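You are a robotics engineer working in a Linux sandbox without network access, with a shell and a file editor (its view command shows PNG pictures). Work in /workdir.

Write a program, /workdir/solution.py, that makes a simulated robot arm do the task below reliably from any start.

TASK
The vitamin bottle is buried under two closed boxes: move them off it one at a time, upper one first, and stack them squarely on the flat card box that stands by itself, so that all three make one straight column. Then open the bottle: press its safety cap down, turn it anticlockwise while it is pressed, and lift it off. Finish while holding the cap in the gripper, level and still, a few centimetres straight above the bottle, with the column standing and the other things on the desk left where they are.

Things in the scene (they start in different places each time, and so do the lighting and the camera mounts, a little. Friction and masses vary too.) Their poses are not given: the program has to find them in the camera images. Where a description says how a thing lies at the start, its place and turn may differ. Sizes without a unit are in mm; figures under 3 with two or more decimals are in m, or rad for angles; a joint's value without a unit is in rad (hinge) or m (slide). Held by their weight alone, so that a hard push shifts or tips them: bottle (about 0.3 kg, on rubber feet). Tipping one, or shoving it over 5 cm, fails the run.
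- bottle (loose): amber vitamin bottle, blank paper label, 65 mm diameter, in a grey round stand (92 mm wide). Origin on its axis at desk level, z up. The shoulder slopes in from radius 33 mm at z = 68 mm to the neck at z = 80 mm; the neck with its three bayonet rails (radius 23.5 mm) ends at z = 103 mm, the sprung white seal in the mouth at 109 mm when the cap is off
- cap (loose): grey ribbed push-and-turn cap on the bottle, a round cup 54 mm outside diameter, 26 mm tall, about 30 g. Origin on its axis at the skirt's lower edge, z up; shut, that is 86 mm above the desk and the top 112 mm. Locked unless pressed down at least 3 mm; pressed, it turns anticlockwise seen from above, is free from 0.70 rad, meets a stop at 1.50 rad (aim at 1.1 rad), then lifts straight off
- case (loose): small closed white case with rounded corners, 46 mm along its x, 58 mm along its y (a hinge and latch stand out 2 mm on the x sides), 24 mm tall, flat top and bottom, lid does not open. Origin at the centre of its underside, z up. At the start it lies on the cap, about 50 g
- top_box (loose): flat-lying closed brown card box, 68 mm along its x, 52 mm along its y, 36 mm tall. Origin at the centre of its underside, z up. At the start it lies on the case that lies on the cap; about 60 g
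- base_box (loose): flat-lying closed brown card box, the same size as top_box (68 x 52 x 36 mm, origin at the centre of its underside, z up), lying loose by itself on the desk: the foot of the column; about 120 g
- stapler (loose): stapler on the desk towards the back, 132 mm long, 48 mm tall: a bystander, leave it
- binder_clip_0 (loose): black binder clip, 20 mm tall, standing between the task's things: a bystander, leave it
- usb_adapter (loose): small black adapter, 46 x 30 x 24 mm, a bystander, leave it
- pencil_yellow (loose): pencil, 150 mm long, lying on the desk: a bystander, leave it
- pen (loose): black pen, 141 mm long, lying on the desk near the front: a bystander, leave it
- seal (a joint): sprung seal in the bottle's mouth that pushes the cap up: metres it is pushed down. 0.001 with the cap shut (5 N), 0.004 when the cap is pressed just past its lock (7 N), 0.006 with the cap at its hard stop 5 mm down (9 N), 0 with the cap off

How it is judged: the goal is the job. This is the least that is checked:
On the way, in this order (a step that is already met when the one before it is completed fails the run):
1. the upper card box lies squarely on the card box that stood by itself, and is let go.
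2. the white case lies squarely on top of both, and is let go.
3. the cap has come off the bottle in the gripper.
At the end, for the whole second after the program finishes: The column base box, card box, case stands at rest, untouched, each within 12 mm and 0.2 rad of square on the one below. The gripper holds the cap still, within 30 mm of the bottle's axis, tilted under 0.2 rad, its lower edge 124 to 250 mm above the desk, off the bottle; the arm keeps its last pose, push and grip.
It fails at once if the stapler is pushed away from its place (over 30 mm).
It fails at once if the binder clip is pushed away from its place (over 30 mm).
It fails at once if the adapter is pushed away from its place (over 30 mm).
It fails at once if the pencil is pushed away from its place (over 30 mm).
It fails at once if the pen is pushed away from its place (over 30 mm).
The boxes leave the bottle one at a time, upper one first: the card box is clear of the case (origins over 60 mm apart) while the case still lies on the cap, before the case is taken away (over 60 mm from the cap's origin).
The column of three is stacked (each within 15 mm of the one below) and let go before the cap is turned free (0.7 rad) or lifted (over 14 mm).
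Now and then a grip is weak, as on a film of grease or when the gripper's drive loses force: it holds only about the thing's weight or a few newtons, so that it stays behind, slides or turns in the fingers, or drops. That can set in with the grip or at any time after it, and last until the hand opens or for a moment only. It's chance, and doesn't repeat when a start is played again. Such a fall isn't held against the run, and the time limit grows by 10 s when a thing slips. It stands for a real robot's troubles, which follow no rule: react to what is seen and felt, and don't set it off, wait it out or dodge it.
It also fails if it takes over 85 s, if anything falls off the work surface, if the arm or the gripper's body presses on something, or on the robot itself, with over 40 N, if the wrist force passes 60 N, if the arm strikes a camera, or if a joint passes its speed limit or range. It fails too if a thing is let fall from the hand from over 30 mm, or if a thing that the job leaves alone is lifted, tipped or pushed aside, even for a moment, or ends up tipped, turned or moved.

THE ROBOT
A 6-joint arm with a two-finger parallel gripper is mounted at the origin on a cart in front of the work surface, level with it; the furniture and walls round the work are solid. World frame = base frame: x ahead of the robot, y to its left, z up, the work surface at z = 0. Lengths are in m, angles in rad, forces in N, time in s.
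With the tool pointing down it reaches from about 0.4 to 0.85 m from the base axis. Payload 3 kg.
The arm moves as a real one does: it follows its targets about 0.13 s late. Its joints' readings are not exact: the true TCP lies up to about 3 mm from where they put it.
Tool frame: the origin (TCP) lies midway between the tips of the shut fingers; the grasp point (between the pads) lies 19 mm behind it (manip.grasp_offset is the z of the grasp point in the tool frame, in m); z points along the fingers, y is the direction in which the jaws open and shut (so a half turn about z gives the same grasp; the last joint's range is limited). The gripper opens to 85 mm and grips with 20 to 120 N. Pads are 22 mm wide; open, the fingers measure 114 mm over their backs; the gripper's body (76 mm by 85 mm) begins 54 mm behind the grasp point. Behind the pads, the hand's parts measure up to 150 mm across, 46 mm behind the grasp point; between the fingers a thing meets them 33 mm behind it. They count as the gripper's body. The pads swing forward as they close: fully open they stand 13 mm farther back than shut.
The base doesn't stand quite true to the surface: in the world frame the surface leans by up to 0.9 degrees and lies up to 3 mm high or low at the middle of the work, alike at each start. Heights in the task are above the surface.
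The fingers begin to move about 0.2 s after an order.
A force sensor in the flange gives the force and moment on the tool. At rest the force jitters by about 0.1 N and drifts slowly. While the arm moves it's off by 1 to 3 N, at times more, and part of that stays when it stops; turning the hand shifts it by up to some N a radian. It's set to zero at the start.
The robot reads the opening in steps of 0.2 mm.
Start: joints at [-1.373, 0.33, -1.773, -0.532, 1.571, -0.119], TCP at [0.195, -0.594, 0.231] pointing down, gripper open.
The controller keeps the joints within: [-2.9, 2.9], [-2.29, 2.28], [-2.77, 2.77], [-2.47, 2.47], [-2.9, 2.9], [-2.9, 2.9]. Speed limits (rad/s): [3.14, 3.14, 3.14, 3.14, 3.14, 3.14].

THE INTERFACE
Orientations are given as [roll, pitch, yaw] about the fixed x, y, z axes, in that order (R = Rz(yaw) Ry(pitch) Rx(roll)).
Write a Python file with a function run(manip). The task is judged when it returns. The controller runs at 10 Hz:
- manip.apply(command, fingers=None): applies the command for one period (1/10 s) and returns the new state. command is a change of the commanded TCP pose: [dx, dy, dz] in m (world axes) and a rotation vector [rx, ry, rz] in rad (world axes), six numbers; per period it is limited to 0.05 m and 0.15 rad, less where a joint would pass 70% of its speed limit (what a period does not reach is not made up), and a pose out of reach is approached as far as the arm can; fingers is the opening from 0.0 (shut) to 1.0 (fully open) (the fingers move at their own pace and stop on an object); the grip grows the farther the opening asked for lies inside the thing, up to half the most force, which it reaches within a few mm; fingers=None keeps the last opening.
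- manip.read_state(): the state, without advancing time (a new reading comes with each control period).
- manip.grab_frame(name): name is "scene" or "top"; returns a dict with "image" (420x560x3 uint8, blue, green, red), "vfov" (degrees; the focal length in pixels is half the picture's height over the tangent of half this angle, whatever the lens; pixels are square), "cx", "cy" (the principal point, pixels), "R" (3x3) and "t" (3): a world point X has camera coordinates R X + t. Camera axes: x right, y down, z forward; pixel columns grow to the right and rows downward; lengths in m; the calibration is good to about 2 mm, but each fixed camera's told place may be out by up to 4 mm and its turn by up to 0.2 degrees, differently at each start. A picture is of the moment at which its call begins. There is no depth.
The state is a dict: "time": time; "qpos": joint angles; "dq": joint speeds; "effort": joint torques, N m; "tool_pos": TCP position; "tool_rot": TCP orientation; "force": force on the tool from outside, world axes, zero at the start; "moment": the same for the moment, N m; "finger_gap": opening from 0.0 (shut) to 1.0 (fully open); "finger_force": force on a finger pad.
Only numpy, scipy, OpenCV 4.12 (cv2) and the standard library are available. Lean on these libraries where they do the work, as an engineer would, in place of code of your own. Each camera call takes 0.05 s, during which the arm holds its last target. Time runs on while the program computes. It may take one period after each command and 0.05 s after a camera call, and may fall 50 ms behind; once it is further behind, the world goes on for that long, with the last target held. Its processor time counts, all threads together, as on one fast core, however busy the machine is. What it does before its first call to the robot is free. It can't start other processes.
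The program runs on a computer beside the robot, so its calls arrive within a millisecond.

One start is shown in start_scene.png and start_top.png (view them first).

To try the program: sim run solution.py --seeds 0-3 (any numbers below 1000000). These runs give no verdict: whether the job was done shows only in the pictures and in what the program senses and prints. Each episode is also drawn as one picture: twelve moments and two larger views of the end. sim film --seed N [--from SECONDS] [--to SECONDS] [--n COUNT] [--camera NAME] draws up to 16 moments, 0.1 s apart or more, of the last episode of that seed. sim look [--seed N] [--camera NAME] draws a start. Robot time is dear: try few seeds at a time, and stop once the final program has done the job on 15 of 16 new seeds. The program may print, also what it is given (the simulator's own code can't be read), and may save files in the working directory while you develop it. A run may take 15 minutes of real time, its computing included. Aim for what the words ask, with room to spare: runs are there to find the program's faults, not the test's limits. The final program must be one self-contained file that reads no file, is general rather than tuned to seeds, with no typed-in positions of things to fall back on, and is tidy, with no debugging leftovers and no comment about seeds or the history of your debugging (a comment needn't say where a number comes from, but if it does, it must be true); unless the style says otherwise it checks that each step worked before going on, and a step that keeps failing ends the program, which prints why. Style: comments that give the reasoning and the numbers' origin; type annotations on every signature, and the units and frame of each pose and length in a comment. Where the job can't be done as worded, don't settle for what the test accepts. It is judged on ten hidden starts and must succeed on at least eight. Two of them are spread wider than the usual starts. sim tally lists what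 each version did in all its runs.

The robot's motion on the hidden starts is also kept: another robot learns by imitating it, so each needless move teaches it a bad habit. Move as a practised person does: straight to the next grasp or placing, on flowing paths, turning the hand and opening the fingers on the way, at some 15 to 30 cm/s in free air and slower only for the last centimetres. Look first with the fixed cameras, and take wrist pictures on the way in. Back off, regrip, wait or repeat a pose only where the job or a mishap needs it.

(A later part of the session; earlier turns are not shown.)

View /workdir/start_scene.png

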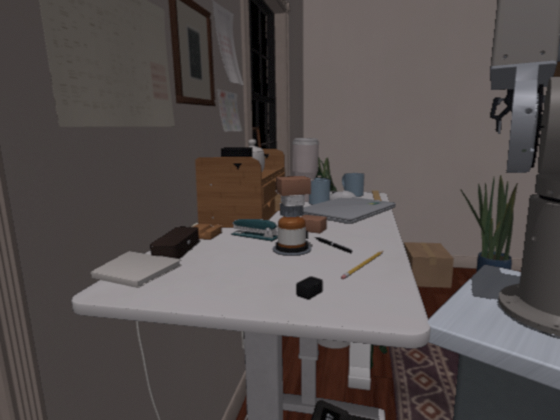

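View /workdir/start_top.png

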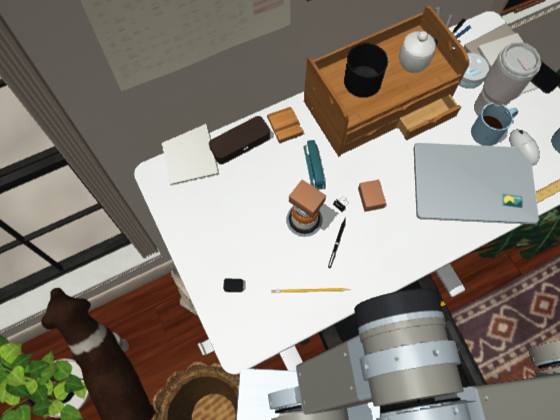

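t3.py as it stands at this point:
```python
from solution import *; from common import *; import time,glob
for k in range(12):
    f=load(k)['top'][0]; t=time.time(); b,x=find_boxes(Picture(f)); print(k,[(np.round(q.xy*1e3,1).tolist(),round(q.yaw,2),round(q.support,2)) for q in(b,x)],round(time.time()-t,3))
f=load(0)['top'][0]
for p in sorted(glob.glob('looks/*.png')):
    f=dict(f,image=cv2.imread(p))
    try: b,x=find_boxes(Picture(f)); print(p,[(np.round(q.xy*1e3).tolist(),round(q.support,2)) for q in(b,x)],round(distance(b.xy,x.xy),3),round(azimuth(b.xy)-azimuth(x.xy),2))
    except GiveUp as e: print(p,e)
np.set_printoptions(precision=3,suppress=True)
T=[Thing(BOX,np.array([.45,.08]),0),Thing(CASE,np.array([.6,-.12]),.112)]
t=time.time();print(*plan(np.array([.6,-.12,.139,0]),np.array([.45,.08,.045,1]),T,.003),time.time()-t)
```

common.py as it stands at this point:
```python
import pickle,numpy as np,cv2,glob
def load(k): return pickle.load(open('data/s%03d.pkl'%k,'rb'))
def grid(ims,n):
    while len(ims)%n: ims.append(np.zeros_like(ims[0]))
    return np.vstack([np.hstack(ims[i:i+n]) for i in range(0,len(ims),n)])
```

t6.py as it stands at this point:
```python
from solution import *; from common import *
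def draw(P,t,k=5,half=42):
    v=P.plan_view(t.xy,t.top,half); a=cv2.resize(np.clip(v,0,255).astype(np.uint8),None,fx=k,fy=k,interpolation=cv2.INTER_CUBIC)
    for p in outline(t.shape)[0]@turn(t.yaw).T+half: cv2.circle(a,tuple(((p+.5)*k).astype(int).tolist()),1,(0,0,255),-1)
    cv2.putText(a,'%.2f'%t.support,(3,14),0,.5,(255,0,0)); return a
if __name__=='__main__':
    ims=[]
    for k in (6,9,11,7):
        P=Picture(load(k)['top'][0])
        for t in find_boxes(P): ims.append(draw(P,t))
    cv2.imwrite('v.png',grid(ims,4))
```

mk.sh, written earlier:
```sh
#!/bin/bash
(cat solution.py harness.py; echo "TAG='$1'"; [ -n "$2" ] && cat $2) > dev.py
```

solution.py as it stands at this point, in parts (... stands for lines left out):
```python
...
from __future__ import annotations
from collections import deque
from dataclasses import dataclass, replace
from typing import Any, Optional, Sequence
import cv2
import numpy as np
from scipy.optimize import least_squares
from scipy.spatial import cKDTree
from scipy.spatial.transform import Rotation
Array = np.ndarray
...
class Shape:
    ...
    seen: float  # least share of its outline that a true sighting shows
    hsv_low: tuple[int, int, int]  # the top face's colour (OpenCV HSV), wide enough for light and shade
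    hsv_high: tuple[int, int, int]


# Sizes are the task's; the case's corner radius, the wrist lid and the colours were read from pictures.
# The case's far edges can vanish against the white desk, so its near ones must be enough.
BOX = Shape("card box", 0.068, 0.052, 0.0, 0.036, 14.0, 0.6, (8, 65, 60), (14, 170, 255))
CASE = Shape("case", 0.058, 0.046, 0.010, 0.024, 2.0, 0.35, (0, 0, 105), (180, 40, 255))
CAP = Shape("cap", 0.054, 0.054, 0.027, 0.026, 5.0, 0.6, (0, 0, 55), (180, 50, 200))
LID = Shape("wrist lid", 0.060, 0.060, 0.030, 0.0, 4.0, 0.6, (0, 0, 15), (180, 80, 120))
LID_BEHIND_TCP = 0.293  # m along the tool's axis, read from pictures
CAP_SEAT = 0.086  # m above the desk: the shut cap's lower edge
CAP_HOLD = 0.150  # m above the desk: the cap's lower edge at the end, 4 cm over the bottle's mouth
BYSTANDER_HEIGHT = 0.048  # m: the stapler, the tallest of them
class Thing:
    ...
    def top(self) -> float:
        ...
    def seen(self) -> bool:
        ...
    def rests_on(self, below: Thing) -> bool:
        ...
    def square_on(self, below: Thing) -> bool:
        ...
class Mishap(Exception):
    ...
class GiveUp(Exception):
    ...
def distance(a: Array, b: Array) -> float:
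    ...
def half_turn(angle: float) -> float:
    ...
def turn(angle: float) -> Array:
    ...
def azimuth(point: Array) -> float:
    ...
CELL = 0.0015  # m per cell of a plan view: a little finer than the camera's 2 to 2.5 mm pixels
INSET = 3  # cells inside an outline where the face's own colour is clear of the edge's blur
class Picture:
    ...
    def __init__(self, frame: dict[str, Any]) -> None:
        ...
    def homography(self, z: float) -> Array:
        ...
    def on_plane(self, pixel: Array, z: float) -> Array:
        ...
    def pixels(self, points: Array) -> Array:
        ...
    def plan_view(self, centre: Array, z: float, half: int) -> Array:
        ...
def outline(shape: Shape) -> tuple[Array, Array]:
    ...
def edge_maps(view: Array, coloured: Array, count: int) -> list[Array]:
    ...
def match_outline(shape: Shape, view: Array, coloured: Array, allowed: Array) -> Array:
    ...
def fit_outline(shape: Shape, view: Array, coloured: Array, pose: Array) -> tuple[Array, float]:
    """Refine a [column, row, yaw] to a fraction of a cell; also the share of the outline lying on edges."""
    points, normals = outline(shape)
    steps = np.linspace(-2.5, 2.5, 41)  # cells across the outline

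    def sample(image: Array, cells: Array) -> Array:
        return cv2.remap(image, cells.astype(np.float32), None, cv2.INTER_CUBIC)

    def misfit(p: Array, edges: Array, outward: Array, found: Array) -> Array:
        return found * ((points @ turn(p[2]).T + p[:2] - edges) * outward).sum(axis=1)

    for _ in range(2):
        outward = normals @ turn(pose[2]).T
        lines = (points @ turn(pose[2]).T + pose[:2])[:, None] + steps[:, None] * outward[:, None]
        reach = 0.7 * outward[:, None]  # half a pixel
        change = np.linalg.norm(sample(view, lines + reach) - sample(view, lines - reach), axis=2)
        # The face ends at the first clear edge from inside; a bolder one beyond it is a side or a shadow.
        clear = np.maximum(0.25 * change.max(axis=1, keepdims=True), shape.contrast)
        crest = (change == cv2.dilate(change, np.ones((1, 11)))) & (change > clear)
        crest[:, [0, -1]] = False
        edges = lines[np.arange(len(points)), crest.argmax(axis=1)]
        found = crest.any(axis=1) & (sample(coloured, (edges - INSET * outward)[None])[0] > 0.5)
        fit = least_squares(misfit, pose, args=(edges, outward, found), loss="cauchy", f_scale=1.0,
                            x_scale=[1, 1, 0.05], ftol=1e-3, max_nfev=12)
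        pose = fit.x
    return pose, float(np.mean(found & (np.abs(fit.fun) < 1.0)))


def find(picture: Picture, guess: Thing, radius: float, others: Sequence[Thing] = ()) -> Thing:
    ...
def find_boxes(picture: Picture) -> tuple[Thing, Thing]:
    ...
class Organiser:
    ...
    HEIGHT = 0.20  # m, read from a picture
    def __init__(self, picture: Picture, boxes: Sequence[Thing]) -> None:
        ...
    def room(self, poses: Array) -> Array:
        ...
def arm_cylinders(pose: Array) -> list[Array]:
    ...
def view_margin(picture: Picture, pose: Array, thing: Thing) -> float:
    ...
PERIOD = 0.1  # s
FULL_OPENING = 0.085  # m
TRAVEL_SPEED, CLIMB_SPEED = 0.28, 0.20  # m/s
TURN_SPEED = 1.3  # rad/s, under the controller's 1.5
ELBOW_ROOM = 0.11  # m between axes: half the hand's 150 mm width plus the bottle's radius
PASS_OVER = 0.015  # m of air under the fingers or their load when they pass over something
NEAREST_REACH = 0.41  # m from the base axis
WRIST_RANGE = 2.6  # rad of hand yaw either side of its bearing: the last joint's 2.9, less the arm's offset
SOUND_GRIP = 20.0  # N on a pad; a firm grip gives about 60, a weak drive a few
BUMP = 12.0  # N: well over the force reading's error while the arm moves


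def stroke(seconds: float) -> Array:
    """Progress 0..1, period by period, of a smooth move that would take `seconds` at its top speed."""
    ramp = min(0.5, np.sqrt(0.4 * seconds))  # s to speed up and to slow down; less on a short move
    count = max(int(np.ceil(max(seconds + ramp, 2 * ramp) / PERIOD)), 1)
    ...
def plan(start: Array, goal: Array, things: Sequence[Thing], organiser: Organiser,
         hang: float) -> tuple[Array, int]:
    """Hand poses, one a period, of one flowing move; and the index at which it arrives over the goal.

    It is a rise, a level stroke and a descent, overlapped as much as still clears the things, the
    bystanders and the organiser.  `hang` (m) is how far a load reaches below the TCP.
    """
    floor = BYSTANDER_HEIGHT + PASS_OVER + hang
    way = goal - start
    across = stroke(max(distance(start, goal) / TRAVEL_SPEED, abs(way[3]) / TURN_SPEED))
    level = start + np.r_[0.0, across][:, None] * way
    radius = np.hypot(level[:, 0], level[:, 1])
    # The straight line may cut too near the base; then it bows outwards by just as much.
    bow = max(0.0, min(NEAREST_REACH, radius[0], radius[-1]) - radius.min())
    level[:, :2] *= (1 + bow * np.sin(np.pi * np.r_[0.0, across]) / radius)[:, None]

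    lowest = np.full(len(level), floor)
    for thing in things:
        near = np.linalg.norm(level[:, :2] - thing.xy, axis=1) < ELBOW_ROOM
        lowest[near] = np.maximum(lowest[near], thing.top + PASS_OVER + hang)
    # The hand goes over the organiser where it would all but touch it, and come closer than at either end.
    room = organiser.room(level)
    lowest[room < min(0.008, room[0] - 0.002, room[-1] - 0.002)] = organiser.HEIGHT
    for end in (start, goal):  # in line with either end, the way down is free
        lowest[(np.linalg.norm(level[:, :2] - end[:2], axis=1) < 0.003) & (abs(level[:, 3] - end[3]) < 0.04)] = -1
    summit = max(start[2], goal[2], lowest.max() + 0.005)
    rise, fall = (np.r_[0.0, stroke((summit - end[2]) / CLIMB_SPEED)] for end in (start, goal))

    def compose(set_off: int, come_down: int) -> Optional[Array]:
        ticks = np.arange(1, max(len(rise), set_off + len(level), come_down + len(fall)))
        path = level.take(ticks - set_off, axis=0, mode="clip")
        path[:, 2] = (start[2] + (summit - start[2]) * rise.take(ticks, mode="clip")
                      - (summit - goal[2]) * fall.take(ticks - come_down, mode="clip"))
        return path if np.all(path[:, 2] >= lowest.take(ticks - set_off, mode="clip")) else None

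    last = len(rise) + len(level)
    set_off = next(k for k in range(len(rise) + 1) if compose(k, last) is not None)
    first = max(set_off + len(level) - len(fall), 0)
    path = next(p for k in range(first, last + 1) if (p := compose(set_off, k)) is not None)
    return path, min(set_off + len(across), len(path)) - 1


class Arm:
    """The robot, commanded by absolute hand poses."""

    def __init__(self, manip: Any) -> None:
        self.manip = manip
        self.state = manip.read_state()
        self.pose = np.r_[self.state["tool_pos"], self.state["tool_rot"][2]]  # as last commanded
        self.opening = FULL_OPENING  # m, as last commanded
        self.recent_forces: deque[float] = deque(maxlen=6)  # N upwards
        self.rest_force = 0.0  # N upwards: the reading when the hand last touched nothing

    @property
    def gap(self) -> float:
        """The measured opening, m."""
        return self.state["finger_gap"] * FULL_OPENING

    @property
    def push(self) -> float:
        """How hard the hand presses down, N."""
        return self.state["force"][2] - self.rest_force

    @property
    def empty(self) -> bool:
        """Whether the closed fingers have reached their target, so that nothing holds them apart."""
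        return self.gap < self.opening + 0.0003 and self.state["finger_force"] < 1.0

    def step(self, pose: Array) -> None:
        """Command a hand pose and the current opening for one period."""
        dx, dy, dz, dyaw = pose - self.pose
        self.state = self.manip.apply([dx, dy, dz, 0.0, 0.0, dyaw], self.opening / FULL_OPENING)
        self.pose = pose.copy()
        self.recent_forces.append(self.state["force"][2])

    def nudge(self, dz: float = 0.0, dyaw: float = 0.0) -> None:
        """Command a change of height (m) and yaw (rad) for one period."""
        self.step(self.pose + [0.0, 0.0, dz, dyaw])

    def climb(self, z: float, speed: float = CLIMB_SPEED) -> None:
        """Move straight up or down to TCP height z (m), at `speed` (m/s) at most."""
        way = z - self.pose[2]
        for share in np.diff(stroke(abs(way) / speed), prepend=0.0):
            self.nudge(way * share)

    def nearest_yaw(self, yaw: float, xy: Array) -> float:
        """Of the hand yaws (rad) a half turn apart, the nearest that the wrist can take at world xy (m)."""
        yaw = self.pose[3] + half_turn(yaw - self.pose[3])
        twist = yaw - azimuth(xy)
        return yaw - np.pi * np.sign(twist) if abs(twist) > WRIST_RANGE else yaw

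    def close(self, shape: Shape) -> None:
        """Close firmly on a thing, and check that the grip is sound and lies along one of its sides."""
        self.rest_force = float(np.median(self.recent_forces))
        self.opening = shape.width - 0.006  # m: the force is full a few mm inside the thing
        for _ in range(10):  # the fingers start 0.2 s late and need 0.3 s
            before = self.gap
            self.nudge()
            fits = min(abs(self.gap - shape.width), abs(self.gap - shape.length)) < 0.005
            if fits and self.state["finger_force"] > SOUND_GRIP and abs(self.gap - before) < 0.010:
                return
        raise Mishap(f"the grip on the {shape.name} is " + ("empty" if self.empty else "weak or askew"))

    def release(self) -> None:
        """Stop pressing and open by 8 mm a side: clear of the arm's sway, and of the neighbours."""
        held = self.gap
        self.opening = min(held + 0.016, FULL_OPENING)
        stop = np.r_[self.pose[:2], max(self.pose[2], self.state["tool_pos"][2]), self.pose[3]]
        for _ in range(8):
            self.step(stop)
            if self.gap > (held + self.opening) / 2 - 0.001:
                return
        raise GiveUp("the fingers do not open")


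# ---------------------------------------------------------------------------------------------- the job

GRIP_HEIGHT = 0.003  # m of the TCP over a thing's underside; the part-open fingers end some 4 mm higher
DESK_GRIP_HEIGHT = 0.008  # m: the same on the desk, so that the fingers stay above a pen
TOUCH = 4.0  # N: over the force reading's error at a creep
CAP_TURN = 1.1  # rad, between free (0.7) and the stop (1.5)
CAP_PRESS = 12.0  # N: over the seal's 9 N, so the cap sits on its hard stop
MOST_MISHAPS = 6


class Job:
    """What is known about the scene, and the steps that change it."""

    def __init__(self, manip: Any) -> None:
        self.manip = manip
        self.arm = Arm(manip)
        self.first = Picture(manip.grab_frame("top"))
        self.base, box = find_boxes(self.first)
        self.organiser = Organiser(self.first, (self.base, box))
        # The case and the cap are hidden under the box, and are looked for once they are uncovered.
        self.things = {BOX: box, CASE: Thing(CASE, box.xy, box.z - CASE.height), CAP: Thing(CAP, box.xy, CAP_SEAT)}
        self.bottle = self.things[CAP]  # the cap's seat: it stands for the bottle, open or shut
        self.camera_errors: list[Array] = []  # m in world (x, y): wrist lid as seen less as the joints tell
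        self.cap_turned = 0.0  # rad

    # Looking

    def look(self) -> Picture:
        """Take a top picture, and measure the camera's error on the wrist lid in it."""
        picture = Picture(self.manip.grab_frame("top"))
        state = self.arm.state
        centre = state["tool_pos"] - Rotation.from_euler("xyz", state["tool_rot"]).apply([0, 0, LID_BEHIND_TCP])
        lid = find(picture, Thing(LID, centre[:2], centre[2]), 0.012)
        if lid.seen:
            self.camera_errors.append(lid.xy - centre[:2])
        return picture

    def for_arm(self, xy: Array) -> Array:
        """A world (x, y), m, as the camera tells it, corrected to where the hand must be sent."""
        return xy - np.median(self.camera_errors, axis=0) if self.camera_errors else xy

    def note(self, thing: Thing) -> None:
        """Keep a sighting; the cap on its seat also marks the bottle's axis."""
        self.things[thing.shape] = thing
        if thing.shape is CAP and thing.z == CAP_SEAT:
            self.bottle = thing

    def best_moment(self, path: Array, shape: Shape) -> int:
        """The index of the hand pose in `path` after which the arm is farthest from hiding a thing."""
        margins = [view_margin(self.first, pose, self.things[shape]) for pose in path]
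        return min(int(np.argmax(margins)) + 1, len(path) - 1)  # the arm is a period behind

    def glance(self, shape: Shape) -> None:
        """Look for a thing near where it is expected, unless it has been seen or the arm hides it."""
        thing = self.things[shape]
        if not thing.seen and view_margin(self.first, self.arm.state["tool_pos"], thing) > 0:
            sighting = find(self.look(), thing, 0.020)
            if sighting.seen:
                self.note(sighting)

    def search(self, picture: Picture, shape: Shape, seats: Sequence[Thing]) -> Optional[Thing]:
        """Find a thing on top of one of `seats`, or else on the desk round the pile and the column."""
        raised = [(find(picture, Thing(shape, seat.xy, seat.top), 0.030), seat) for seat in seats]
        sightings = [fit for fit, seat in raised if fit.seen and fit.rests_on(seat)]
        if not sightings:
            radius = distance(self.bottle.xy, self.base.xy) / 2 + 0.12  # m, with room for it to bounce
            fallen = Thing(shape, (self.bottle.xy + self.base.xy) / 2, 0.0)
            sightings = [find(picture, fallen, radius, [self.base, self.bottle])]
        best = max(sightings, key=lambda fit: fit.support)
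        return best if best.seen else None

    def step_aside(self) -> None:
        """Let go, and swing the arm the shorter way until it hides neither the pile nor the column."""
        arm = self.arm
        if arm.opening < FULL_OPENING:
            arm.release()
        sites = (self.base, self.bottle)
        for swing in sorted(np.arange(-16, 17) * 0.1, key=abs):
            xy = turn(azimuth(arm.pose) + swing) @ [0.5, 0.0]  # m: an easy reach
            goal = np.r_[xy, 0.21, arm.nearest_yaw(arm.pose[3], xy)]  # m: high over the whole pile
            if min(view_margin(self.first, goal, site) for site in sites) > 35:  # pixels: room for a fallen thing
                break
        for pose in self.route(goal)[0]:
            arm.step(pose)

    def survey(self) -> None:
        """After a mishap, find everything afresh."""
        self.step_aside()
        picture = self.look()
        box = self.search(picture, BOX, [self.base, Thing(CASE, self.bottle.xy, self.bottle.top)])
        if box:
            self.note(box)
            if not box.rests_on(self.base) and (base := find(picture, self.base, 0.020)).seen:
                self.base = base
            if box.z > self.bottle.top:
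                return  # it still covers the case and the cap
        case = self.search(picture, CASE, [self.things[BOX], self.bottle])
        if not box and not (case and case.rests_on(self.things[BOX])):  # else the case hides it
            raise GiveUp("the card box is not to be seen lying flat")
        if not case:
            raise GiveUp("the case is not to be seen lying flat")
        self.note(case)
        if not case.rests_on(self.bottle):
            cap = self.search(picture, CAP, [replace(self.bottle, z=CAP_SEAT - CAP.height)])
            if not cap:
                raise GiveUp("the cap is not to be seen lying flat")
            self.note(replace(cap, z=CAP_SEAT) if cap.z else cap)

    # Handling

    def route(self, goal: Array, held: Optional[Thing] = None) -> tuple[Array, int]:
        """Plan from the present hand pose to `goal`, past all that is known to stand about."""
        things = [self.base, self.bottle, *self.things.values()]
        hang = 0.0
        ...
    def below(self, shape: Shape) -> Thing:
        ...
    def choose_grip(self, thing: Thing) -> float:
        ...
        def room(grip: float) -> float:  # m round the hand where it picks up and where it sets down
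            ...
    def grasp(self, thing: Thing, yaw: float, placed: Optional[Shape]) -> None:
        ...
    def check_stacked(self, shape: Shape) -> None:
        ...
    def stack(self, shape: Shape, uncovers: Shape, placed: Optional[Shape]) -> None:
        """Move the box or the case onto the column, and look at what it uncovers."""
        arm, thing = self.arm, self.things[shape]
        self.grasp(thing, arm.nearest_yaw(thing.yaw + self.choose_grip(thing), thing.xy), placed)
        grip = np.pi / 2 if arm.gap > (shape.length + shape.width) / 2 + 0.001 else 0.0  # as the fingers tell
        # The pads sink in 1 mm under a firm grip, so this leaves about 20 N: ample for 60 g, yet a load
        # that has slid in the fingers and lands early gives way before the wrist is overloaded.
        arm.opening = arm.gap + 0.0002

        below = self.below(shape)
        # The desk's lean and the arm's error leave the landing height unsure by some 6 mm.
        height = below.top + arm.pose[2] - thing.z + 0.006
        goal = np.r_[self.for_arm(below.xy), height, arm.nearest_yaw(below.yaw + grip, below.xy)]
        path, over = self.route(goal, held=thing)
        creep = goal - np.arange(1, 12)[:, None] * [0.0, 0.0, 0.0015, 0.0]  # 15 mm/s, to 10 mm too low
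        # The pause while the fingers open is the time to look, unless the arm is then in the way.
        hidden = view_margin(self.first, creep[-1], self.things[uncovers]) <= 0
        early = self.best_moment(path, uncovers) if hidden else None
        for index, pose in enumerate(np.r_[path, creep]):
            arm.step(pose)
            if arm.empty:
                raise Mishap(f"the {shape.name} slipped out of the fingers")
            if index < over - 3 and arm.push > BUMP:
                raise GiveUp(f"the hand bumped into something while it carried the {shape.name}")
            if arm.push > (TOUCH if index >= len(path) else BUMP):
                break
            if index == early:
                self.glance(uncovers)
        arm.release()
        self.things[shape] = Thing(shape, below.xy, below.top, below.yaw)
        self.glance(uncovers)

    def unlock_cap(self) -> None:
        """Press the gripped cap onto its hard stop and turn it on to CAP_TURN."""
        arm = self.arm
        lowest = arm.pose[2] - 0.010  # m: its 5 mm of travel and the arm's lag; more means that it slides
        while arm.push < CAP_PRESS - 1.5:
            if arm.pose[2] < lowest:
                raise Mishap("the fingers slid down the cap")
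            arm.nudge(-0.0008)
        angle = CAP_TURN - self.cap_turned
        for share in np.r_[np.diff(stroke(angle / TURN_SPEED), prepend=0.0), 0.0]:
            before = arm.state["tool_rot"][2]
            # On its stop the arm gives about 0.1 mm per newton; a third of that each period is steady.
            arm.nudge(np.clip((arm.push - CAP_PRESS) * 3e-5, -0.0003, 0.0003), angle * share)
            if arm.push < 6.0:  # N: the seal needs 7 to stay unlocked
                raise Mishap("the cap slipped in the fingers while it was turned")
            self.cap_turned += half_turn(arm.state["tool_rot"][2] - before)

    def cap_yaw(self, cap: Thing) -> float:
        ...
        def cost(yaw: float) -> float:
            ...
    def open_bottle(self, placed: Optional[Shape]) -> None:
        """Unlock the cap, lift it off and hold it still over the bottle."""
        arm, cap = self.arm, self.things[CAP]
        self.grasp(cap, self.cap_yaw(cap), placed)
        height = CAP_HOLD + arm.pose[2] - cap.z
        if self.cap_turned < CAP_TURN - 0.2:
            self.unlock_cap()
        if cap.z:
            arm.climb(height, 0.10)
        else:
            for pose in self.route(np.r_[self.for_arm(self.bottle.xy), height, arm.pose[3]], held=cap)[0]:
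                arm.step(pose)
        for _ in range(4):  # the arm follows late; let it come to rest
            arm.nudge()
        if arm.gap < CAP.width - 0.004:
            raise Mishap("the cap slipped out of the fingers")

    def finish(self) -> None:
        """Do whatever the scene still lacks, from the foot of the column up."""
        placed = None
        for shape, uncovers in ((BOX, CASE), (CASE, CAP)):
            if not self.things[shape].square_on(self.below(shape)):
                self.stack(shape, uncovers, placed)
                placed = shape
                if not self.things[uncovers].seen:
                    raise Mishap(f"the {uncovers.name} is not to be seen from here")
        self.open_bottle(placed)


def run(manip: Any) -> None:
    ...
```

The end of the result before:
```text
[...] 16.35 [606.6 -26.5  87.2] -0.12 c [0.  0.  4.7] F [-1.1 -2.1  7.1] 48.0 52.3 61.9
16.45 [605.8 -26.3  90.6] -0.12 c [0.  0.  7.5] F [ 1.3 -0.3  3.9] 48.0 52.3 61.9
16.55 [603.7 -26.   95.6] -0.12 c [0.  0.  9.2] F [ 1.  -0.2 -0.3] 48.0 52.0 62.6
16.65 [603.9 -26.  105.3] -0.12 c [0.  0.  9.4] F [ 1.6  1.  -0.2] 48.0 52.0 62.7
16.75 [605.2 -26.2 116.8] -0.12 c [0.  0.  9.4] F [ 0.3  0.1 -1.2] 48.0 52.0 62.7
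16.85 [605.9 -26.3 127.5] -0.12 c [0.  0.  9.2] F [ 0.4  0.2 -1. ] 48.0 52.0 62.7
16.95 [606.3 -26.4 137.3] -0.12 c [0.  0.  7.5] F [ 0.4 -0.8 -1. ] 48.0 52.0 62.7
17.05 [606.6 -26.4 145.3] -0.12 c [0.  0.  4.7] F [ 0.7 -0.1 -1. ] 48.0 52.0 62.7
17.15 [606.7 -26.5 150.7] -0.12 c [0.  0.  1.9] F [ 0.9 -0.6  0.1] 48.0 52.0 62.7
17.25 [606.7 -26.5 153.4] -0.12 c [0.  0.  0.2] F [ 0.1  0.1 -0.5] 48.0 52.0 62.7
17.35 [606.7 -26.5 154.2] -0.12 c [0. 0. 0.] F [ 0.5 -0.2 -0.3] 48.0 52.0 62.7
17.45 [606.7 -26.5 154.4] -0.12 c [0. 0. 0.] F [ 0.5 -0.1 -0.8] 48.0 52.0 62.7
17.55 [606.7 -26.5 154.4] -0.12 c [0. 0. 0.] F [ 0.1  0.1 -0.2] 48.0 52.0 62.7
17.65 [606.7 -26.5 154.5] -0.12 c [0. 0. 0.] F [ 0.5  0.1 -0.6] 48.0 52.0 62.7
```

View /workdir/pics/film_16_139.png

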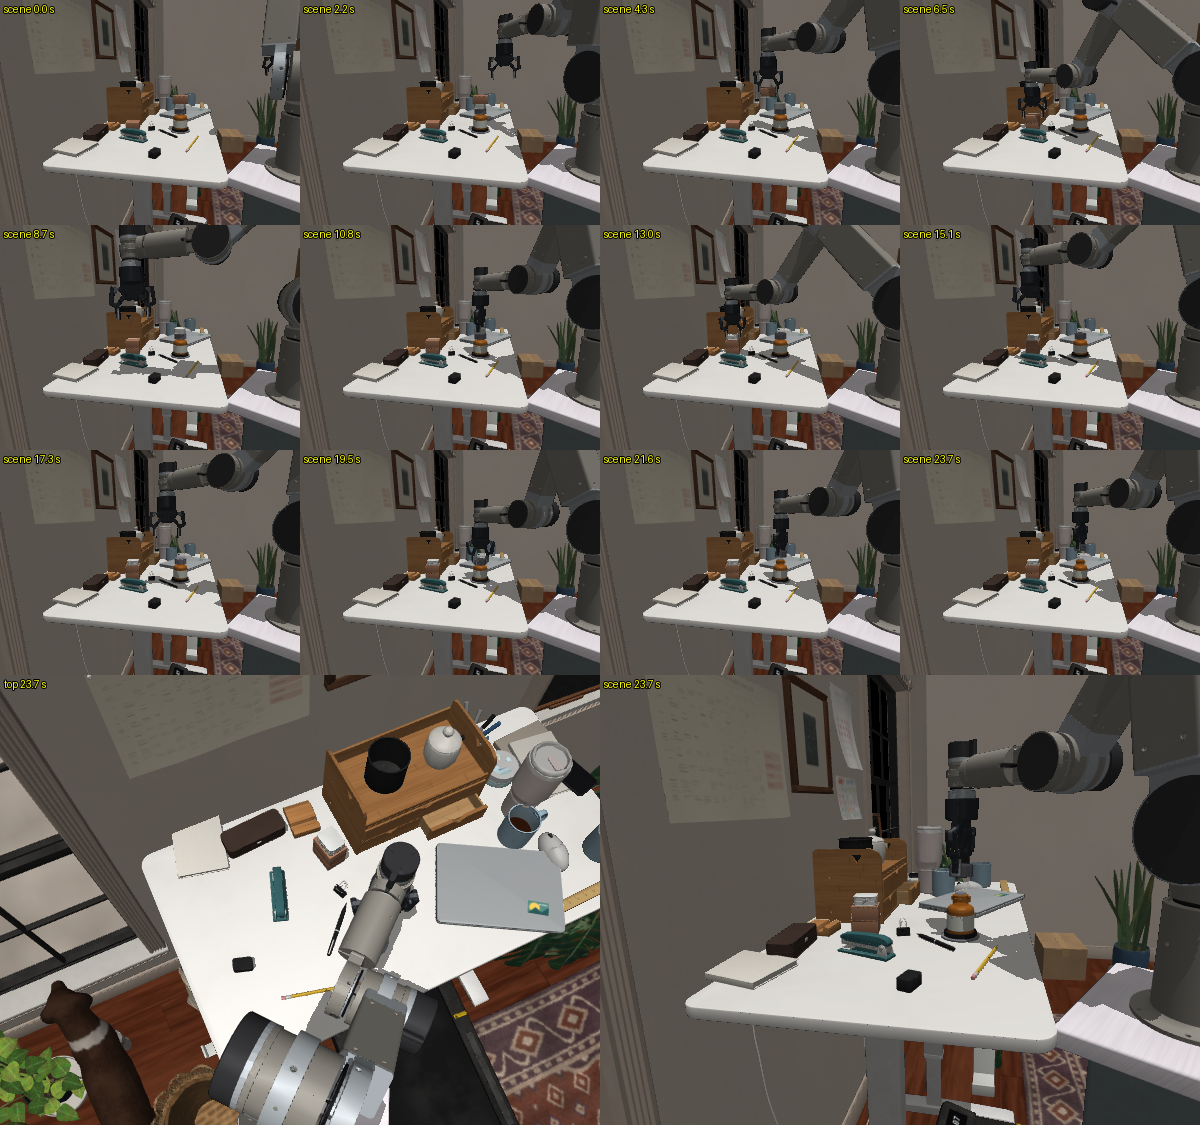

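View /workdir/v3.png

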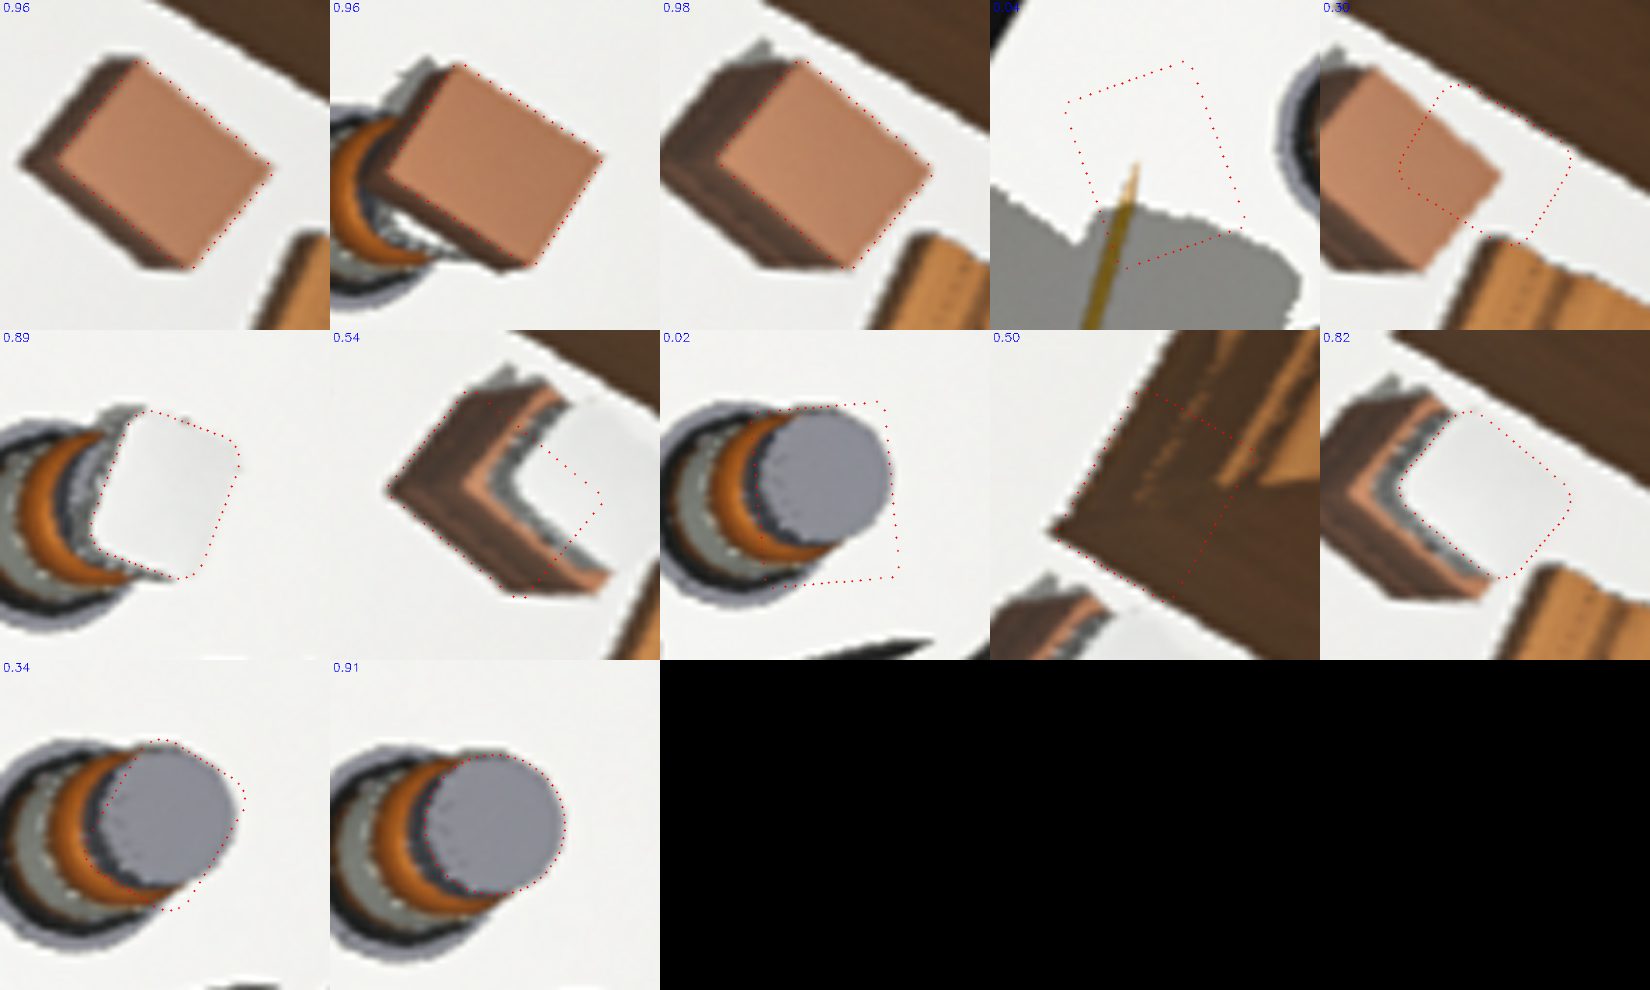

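```bash
cd /workdir; cat > ed.py <<'E'
s=open('solution.py').read()
def rep(a,b):
    global s
    assert s.count(a)==1,(s.count(a),a)
    s=s.replace(a,b)
def between(a,b,new):
    global s
    i=s.index(a); j=s.index(b,i); s=s[:i]+new+s[j:]
def save(): open('solution.py','w').write(s)
E
python3 - <<'E'
from ed import *
rep("(8, 65, 60)","(8, 65, 85)")
rep('''    return pose, float(np.mean(found & (np.abs(fit.fun) < 1.0)))
''','''    inside = np.array([0.25, 0.5, 0.75])[:, None, None] * points @ turn(pose[2]).T + pose[:2]
    filled = np.mean(sample(coloured, inside) > 0.5)  # a true face is of its colour throughout
    return pose, float(np.mean(found & (np.abs(fit.fun) < 1.0)) * filled ** 2)
''')
rep("also the share of the outline lying on edges.","also how well the picture supports it, 0..1.")
between("    @property\n    def empty","    def step(","")
rep('''        raise Mishap(f"the grip on the {shape.name} is " + ("empty" if self.empty else "weak or askew"))
''','''        raise Mishap(f"the grip on the {shape.name} is empty, weak or askew")

    def check_held(self, shape: Shape) -> None:
        """Insist that something still keeps the fingers apart."""
        if self.gap < shape.width - 0.004:
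            raise Mishap(f"the {shape.name} slipped out of the fingers")

    def ease_grip(self) -> None:
        """Bring the grip down towards LIGHT_GRIP; the pads give about 1 mm per 60 to 100 N."""
        excess = self.state["finger_force"] - LIGHT_GRIP
        if excess > 4.0:
            self.opening = max(self.opening, self.gap - 0.0001) + excess * 1e-5
''')
rep("self.opening = shape.width - 0.006  # m: the force is full a few mm inside the thing","self.opening = shape.width - SQUEEZE")
rep("BUMP = 12.0",'''SQUEEZE = 0.006  # m inside a thing's width: far enough for a firm grip
# N on a pad: ample for 60 g, yet a load that has slid in the fingers and lands early gives way before
# the wrist is overloaded.
LIGHT_GRIP = 16.0
TOUCH = 4.0  # N: over the force reading's error at a creep
BUMP = 12.0''')
rep("TOUCH = 4.0  # N: over the force reading's error at a creep\nCAP_TURN","CAP_TURN")
between("        # The pads sink in 1 mm","        below = self.below(shape)","")
rep('''            arm.step(pose)
            if arm.empty:
                raise Mishap(f"the {shape.name} slipped out of the fingers")
''','''            if arm.state["finger_force"] < 1.0:  # the load is going or gone: close up on it
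                arm.opening = shape.width - SQUEEZE
            elif index % 4 == 0:  # the fingers take that long to answer
                arm.ease_grip()
            arm.step(pose)
            arm.check_held(shape)
''')
rep("self.camera_errors: list[Array] = []  # m in world (x, y): wrist lid as seen less as the joints tell",
    "# m in world (x, y): where the joints put the wrist lid, and by how much the camera disagreed.\n        self.camera_errors: list[tuple[Array, Array]] = []")
rep("append(lid.xy - centre[:2])","append((centre[:2], lid.xy - centre[:2]))")
rep("        return xy - np.median(self.camera_errors, axis=0) if self.camera_errors else xy\n",
'''        if not self.camera_errors:
            return xy
        # The arm's own error changes slowly from place to place, so readings within 0.1 m count most.
        weights = [1 / (distance(place, xy) ** 2 + 0.1 ** 2) for place, _ in self.camera_errors]
        return xy - np.average([error for _, error in self.camera_errors], axis=0, weights=weights)
''')
between("    def step_aside(","    # Handling",'''    def step_aside(self, sites: Sequence[Thing], margin: float) -> None:
        """Raise the hand and swing it the least that leaves `margin` pixels clear round all the sites."""
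        arm = self.arm
        radius = min(np.hypot(*arm.pose[:2]), 0.58)  # m: well short of the back of the desk
        for swing in sorted(np.arange(-30, 31) * 0.05, key=abs):
            xy = turn(azimuth(arm.pose) + swing) @ [radius, 0.0]
            goal = np.r_[xy, 0.20, arm.nearest_yaw(arm.pose[3], xy)]  # m: over the whole pile
            if min(view_margin(self.first, goal, site) for site in sites) > margin:
                break
        for pose in self.route(goal)[0]:
            arm.step(pose)

    def survey(self) -> None:
        """After a mishap, let go and find everything afresh."""
        if self.arm.opening < FULL_OPENING:
            self.arm.release()
        self.step_aside((self.base, self.bottle), 35.0)  # wide enough to show what fell beside them
        picture = self.look()
        box = self.search(picture, BOX, [self.base, Thing(CASE, self.bottle.xy, self.bottle.top)])
        if box:
            self.note(box)
            if not box.rests_on(self.base) and (base := find(picture, self.base, 0.020)).seen:
                self.base = base
            if box.z > self.bottle.top:
                return  # it still covers the case and the cap
        cap = find(picture, self.bottle, 0.020)
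        case = self.search(picture, CASE, [self.things[BOX]] + ([] if cap.seen else [self.bottle]))
        if not box and not (case and case.rests_on(self.things[BOX])):  # else the case hides it
            raise GiveUp("the card box is not to be seen lying flat")
        if not case:
            raise GiveUp("the case is not to be seen lying flat")
        self.note(case)
        if not case.rests_on(self.bottle):
            cap = cap if cap.seen else self.search(picture, CAP, [])
            if not cap:
                raise GiveUp("the cap is not to be seen lying flat")
            self.note(cap)

''')
rep('''        self.things[shape] = Thing(shape, below.xy, below.top, below.yaw)
        self.glance(uncovers)
''','''        self.things[shape] = Thing(shape, below.xy, below.top, below.yaw)
        self.glance(uncovers)
        if not self.things[uncovers].seen:  # the column stands in line with the bottle
            self.step_aside([self.things[uncovers]], 10.0)
            self.glance(uncovers)
        if not self.things[uncovers].seen:
            raise Mishap(f"the {uncovers.name} is not to be seen on the bottle")
''')
rep('''                if not self.things[uncovers].seen:
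                    raise Mishap(f"the {uncovers.name} is not to be seen from here")
''','')
between("        lowest = arm.pose[2] - 0.010","        angle = CAP_TURN",'''        top = arm.state["tool_pos"][2]
        while arm.push < CAP_PRESS - 2.0:
            pressed = top - arm.state["tool_pos"][2]
            if pressed > 0.008:  # m: the stop is 5 mm down
                raise Mishap("the fingers slid down the cap")
            arm.nudge(-0.0008 if pressed < 0.002 else -0.0004)  # the arm is stiff, so meet the stop slowly
''')
rep('''            # On its stop the arm gives about 0.1 mm per newton; a third of that each period is steady.
            arm.nudge(np.clip((arm.push - CAP_PRESS) * 3e-5, -0.0003, 0.0003), angle * share)''','''            # On the stop the arm gives about 0.1 mm per newton; a third of that each period is steady.
            arm.nudge(np.clip((arm.push - CAP_PRESS) * 3e-5, -0.0002, 0.0005), angle * share)''')
rep('''        height = CAP_HOLD + arm.pose[2] - cap.z
''','''        hang = arm.pose[2] - cap.z
        height = CAP_HOLD + hang
''')
rep('''        if arm.gap < CAP.width - 0.004:
            raise Mishap("the cap slipped out of the fingers")
''','''        arm.check_held(CAP)
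        still_shut = np.mean(list(arm.recent_forces)[-3:]) - arm.rest_force < -2.3  # N: cap 0.3, bottle 3
        if still_shut or arm.state["finger_force"] < SOUND_GRIP:
            while arm.push < TOUCH and arm.pose[2] > CAP_SEAT + hang - 0.003:
                arm.nudge(-0.002)
            if still_shut:
                self.cap_turned = CAP_TURN - 0.5  # it is short of 0.7 rad, so 0.5 more stays off the stop
            raise Mishap("the bottle came up with the cap" if still_shut else "the grip on the cap has gone weak")
''')
save()
E
python3 t3.py | head -52 | awk '{print $5,$9,$4,$7}' | tr '\n' ' ' | cut -c1-1500; ./mk.sh c; time sim run dev.py --seeds 20-25
```

```bash
cd /workdir; cat > stat.py.txt <<'E'
E
rm stat.py.txt; cat > st.py <<'E'
import sys,glob; from solution import *; from common import *; from t6 import draw
np.set_printoptions(precision=1,suppress=True,linewidth=220)
S={s.name:s for s in(BOX,CASE,CAP,LID)}; ims=[]
for p in sorted(sum([glob.glob('logs/%s*.pkl'%a) for a in sys.argv[1:]],[])):
    log,frames,finds=pickle.load(open(p,'rb')); b,x=find_boxes(Picture(frames[0][2]))
    print(p,'T %.1f'%log[-1][2]['time'],'base',b.xy*1e3,round(b.support,2),'pile',x.xy*1e3,round(x.support,2),'lid',[((f[5]-f[2])*1e3).round(1).tolist() for f in finds if f[1]=='wrist lid'][1::2],min(f[7] for f in finds if f[1]=='wrist lid').__round__(2))
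    o='   '
    for i,n,g,z,r,xy,yaw,sup in finds:
        if i and n!='wrist lid' and r<.025:
            o+='%s@%d d%s y%.2f s%.2f | '%(n[-4:],z*1e3,(xy-g)*1e3,half_turn(yaw-(b.yaw if z<.08 else x.yaw+np.pi/2)) if n!='cap' else 0,sup)
            if n=='case': ims.append(cv2.resize(draw(Picture(frames[i][2]),Thing(S[n],xy,z,yaw,sup)),(270,270)))
    print(o); o='   '
    ff=np.array([l[2]['finger_force'] for l in log]); on=np.flatnonzero(np.diff((ff>1.5).astype(int),prepend=0,append=0)).reshape(-1,2)
    for a,e in on:
        F=np.array([l[2]['force'] for l in log[a:e]]); Z=np.array([l[2]['tool_pos'][2] for l in log[a:e]])*1e3; F0=np.median([l[2]['force'] for l in log[a-4:a-1]],0)
        o+='[t%.1f z%.1f->%.1f min%.1f gap%.1f ff%d/%d/%d F0%s Fmax%d end%.1f] '%(log[a][2]['time'],Z[0],Z[-1],Z.min(),log[min(a+1,e-1)][2]['finger_gap']*85,ff[a:e].max(),np.median(ff[a:e]),ff[a:e].min(),F[min(1,len(F)-1)]-F0,np.linalg.norm(F,axis=1).max(),F[-3:,2].mean()-F0[2])
    print(o)
cv2.imwrite('v.png',grid(ims,6))
E
python3 st.py c
```

```text
0.98), 1.0)] 1.52, -141.0], 1.0), 1.0)] 1.48, 199.0], 1.0), 0.98)] 0.21, 176.5], 1.0), 0.98)] 0.6, -126.2], 1.0), 0.98)] 0.96, -84.2], 1.0), 0.98)] 1.85, -74.0], 0.95), 0.98)] 1.37, 91.2], 0.96), 0.91)] 0.39, 74.7], 1.0), 1.0)] 0.5, -188.3], 0.91), 0.98)] 1.23, 219.8], 0.93), 1.0)] 0.25, -160.3], 0.93), 0.98)] 3.12, -169.0], ([487.0, 0.51 0.84), 0.93)] ([445.0, -0.51 0.79), 0.8)] ([619.0, 0.29 0.89), 0.91)] ([481.0, -0.59 0.91), 0.93)] ([573.0, 0.46 0.96), 0.98)] ([572.0, 0.42 0.98), 0.93)] ([563.0, -0.55 0.88), 0.93)] ([499.0, 0.5 0.79), 0.95)] ([534.0, 0.43 0.96), 0.98)] ([463.0, -0.33 0.98), 0.96)] ([430.0, -0.27 0.89), 1.0)] ([456.0, 0.31 0.91), 0.95)] ([497.0, 0.6 0.8), 0.98)] ([565.0, 0.51 0.88), 0.98)] ([434.0, -0.36 0.93), 1.0)] ([382.0, -0.68 0.98), 0.98)] ([553.0, 0.71 1.0), 1.0)] ([468.0, 0.25 0.96), 0.98)] ([493.0, -0.6 0.96), 0.96)] ([641.0, 0.33 0.84), 0.93)] ([508.0, 0.57 0.95), 1.0)] ([528.0, 0.58 0.64), 0.8)] ([555.0, 0.49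 0.95), 0.98)] ([492.0, -0.99 0.96), 0.98)] ([579.0, -0.51 0.84), 0.88)] ([648.0, 0.55 0.98), 0.88)] ([578.0, 0.53 0.93), 1.0)] ([559.0, 0.53 0.98), 0.96)] ([475.0, -0.69 1.0), 0.93)] ([464.0, -0.7 0.98), 1.0)] ([498.0, -0.8 1.0), 0.96)] ([473.0, 0.67 0.88), 0.95)] ([590.0, -0.52 0.96), 0.98)] ([486.0, 0.56 0.98), 0.98)] ([578.0, -0.38 1.0), 0.98)] ([585.0, 0.36 0.75), 0.93)] ([470.0, 0.68 0.89), 0.8)] ([478.0, 0.46 1.0), 0.98)] ([479.0, 0.38 0.96), 0.98)] ([454.0, 0.2 0.96), 0.98)] 
seed 20: ran (21.8 s)
  peaks (forces smoothed over 0.04 s; joint_speed as a share of its limit): {'wrist_N': 27.42, 'joint_speed': 0.41}
  printed:
    Done: the column stands and the cap is held over the bottle.
    logs/c_68324.pkl
seed 21: ran (19.1 s)
  peaks (forces smoothed over 0.04 s; joint_speed as a share of its limit): {'wrist_N': 20.83, 'joint_speed': 0.42}
  printed:
    Done: the column stands and the cap is held over the bottle.
    logs/c_33422.pkl
seed 22: ran (20.7 s)
  peaks (forces smoothed over 0.04 s; joint_speed as a share of its limit): {'wrist_N': 28.47, 'joint_speed': 0.41}
  printed:
    Done: the column stands and the cap is held over the bottle.
    logs/c_40362.pkl
seed 23: ran (19.7 s)
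  peaks (forces smoothed over 0.04 s; joint_speed as a share of its limit): {'wrist_N': 29.15, 'joint_speed': 0.49}
  printed:
    Done: the column stands and the cap is held over the bottle.
    logs/c_43237.pkl
seed 24: ran (17.7 s, 0.15 s of it while the program computed)
  peaks (forces smoothed over 0.04 s; joint_speed as a share of its limit): {'wrist_N': 33.46, 'joint_speed': 0.33}
  printed:
    14.5 s: the cap is not to be seen on the bottle; looking again.
    Stopped: the cap is not to be seen lying flat.
    logs/c_52758.pkl
seed 25: ran (26.55 s, 0.1 s of it while the program computed)
  peaks (forces smoothed over 0.04 s; joint_speed as a share of its limit): {'wrist_N': 36.24, 'joint_speed': 0.4}
  printed:
    17.2 s: the fingers slid down the cap; looking again.
    Done: the column stands and the cap is held over the bottle.
    logs/c_55172.pkl
seed 20 drawn, picture: /workdir/pics/film_23_20.png
seed 21 drawn, picture: /workdir/pics/film_23_21.png
seed 22 drawn, picture: /workdir/pics/film_23_22.png
seed 23 drawn, picture: /workdir/pics/film_23_23.png
seed 24 drawn, picture: /workdir/pics/film_23_24.png
seed 25 drawn, picture: /workdir/pics/film_23_25.png
6 run
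Traceback (most recent call last):
  File "/workdir/t3.py", line 11, in <module>
    t=time.time();print(*plan(np.array([.6,-.12,.139,0]),np.array([.45,.08,.045,1]),T,.003),time.time()-t)
                         ~~~~^^^^^^^^^^^^^^^^^^^^^^^^^^^^^^^^^^^^^^^^^^^^^^^^^^^^^^^^^^^^^^
TypeError: plan() missing 1 required positional argument: 'hang'

real	1m16.301s
user	0m0.012s
sys	0m0.017s
```

```text
logs/c_33422.pkl T 17.8 base [533.5 128.6] 1.0 pile [493.  -81.3] 1.0 lid [[2.2, 2.3], [1.8, 2.5], [2.3, 2.8]] 0.79
   case@111 d[-0.6 -3.2] y-0.14 s0.79 |  box@36 d[1.6 1.8] y0.00 s0.96 | cap@86 d[ 0.3 -0.9] y0.00 s0.96 | case@72 d[3.1 0.9] y-0.00 s0.75 | 
   [t3.5 z141.0->39.5 min39.5 gap51.1 ff66/19/19 F0[-1.5  0.2  3.6] Fmax14 end12.8] [t8.8 z117.3->75.8 min75.8 gap56.5 ff69/21/19 F0[0.2 1.  4.3] Fmax15 end14.2] [t13.7 z91.3->154.2 min86.4 gap52.3 ff63/62/61 F0[ 0.8 -1.5  5. ] Fmax21 end-0.6] 
logs/c_40362.pkl T 19.4 base [ 519.5 -110.9] 0.98 pile [547.3 176.7] 1.0 lid [[-2.5, -3.1], [-2.6, -2.5], [-3.2, -2.6]] 0.57
   case@111 d[-2.9 -1.2] y0.27 s0.70 |  box@36 d[ 1.9 -0.2] y0.00 s0.98 | cap@86 d[-0.4 -0.7] y0.00 s0.96 | case@72 d[1.5 0.2] y-0.01 s0.66 | 
   [t4.5 z141.0->41.7 min41.7 gap50.8 ff66/15/14 F0[-0.2 -0.6  3.7] Fmax29 end25.7] [t10.1 z117.2->77.8 min77.8 gap56.5 ff68/23/17 F0[ 0.1 -1.1  3.8] Fmax17 end16.4] [t15.3 z91.1->154.4 min86.7 gap52.0 ff63/62/61 F0[-2.4 -2.3  4.8] Fmax19 end-1.1] 
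logs/c_43237.pkl T 18.4 base [549.8 118.2] 0.96 pile [556.6 -78.6] 0.95 lid [[-2.6, -2.2], [-2.3, -2.4], [-3.0, -2.3]] 0.71
   case@111 d[-1.3  0.1] y-0.08 s0.71 |  box@36 d[ 1.7 -1.3] y0.02 s0.96 | cap@86 d[-2.8 -1.5] y0.00 s0.89 | case@72 d[1.3 1.2] y-0.00 s0.86 | 
   [t3.6 z141.0->39.6 min39.6 gap51.1 ff66/18/18 F0[-1.9 -0.2  3.8] Fmax21 end17.6] [t9.7 z117.0->75.7 min75.7 gap56.5 ff69/22/19 F0[-0.6  1.2  4.3] Fmax19 end13.3] [t14.4 z91.0->154.4 min86.7 gap52.3 ff63/62/61 F0[-3.4  1.2  6.2] Fmax33 end-0.4] 
logs/c_52758.pkl T 16.1 base [ 405.7 -161.2] 0.98 pile [624.9 121.9] 0.96 lid [[-7.4, 5.1], [-9.0, 5.4], [-5.4, 7.0]] 0.86
   case@111 d[2.3 1. ] y-0.01 s0.68 |  box@36 d[3.1 1.4] y0.01 s1.00 | cap@86 d[-5.   2.2] y0.00 s0.00 | cap@86 d[-0.4 -1.9] y0.00 s0.00 | cap@86 d[-5.2  2.1] y0.00 s0.00 | 
   [t4.3 z141.1->42.0 min41.9 gap51.1 ff66/19/19 F0[-1.1 -0.5  4.2] Fmax32 end24.3] [t10.3 z117.2->78.3 min78.2 gap56.5 ff65/25/18 F0[-1.1 -1.2  4. ] Fmax26 end21.1] 
logs/c_55172.pkl T 25.2 base [391.4 172.2] 0.98 pile [ 424.3 -189.1] 0.98 lid [[-4.1, 2.4], [-4.6, 1.2], [-4.7, 0.4]] 0.71
   case@111 d[0.1 0.9] y0.30 s0.96 |  box@36 d[-1.5 -1.1] y0.02 s0.88 | cap@86 d[ 0.6 -0.7] y0.00 s0.96 | case@72 d[-0.2 -0.5] y0.01 s0.98 | cap@86 d[-0.1 -1. ] y0.00 s0.96 | 
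   [t3.0 z141.0->38.5 min38.5 gap51.1 ff66/17/17 F0[-0.6 -0.6  3.8] Fmax37 end26.6] [t9.2 z117.2->75.0 min74.9 gap56.5 ff69/20/19 F0[0.1 1.4 4. ] Fmax26 end20.4] [t15.7 z91.1->82.8 min82.8 gap52.3 ff61/2/2 F0[-0.2  3.1  6.5] Fmax7 end0.8] [t21.1 z90.5->153.7 min85.6 gap52.3 ff63/62/61 F0[-0.7  3.2  5.7] Fmax27 end-0.5] 
logs/c_68324.pkl T 20.4 base [ 474.8 -216.7] 0.98 pile [563.2 157.6] 0.98 lid [[-1.9, -2.0], [-2.3, -2.3], [-2.3, -2.2]] 0.7
   case@111 d[-0.5 -3.7] y-0.12 s0.80 |  box@36 d[ 2.7 -1. ] y0.02 s0.93 | cap@86 d[ 1.5 -4.9] y0.00 s0.79 | case@72 d[ 2.9 -1. ] y0.03 s0.86 | 
   [t4.3 z141.0->42.4 min42.4 gap51.1 ff66/19/19 F0[-0.5 -0.7  4.2] Fmax16 end13.2] [t10.4 z117.1->78.4 min78.4 gap56.5 ff68/20/18 F0[ 0.2 -1.9  4.5] Fmax27 end25.2] [t16.4 z91.2->154.4 min86.3 gap52.0 ff64/63/62 F0[0.8 1.9 4.1] Fmax17 end-0.3]
```

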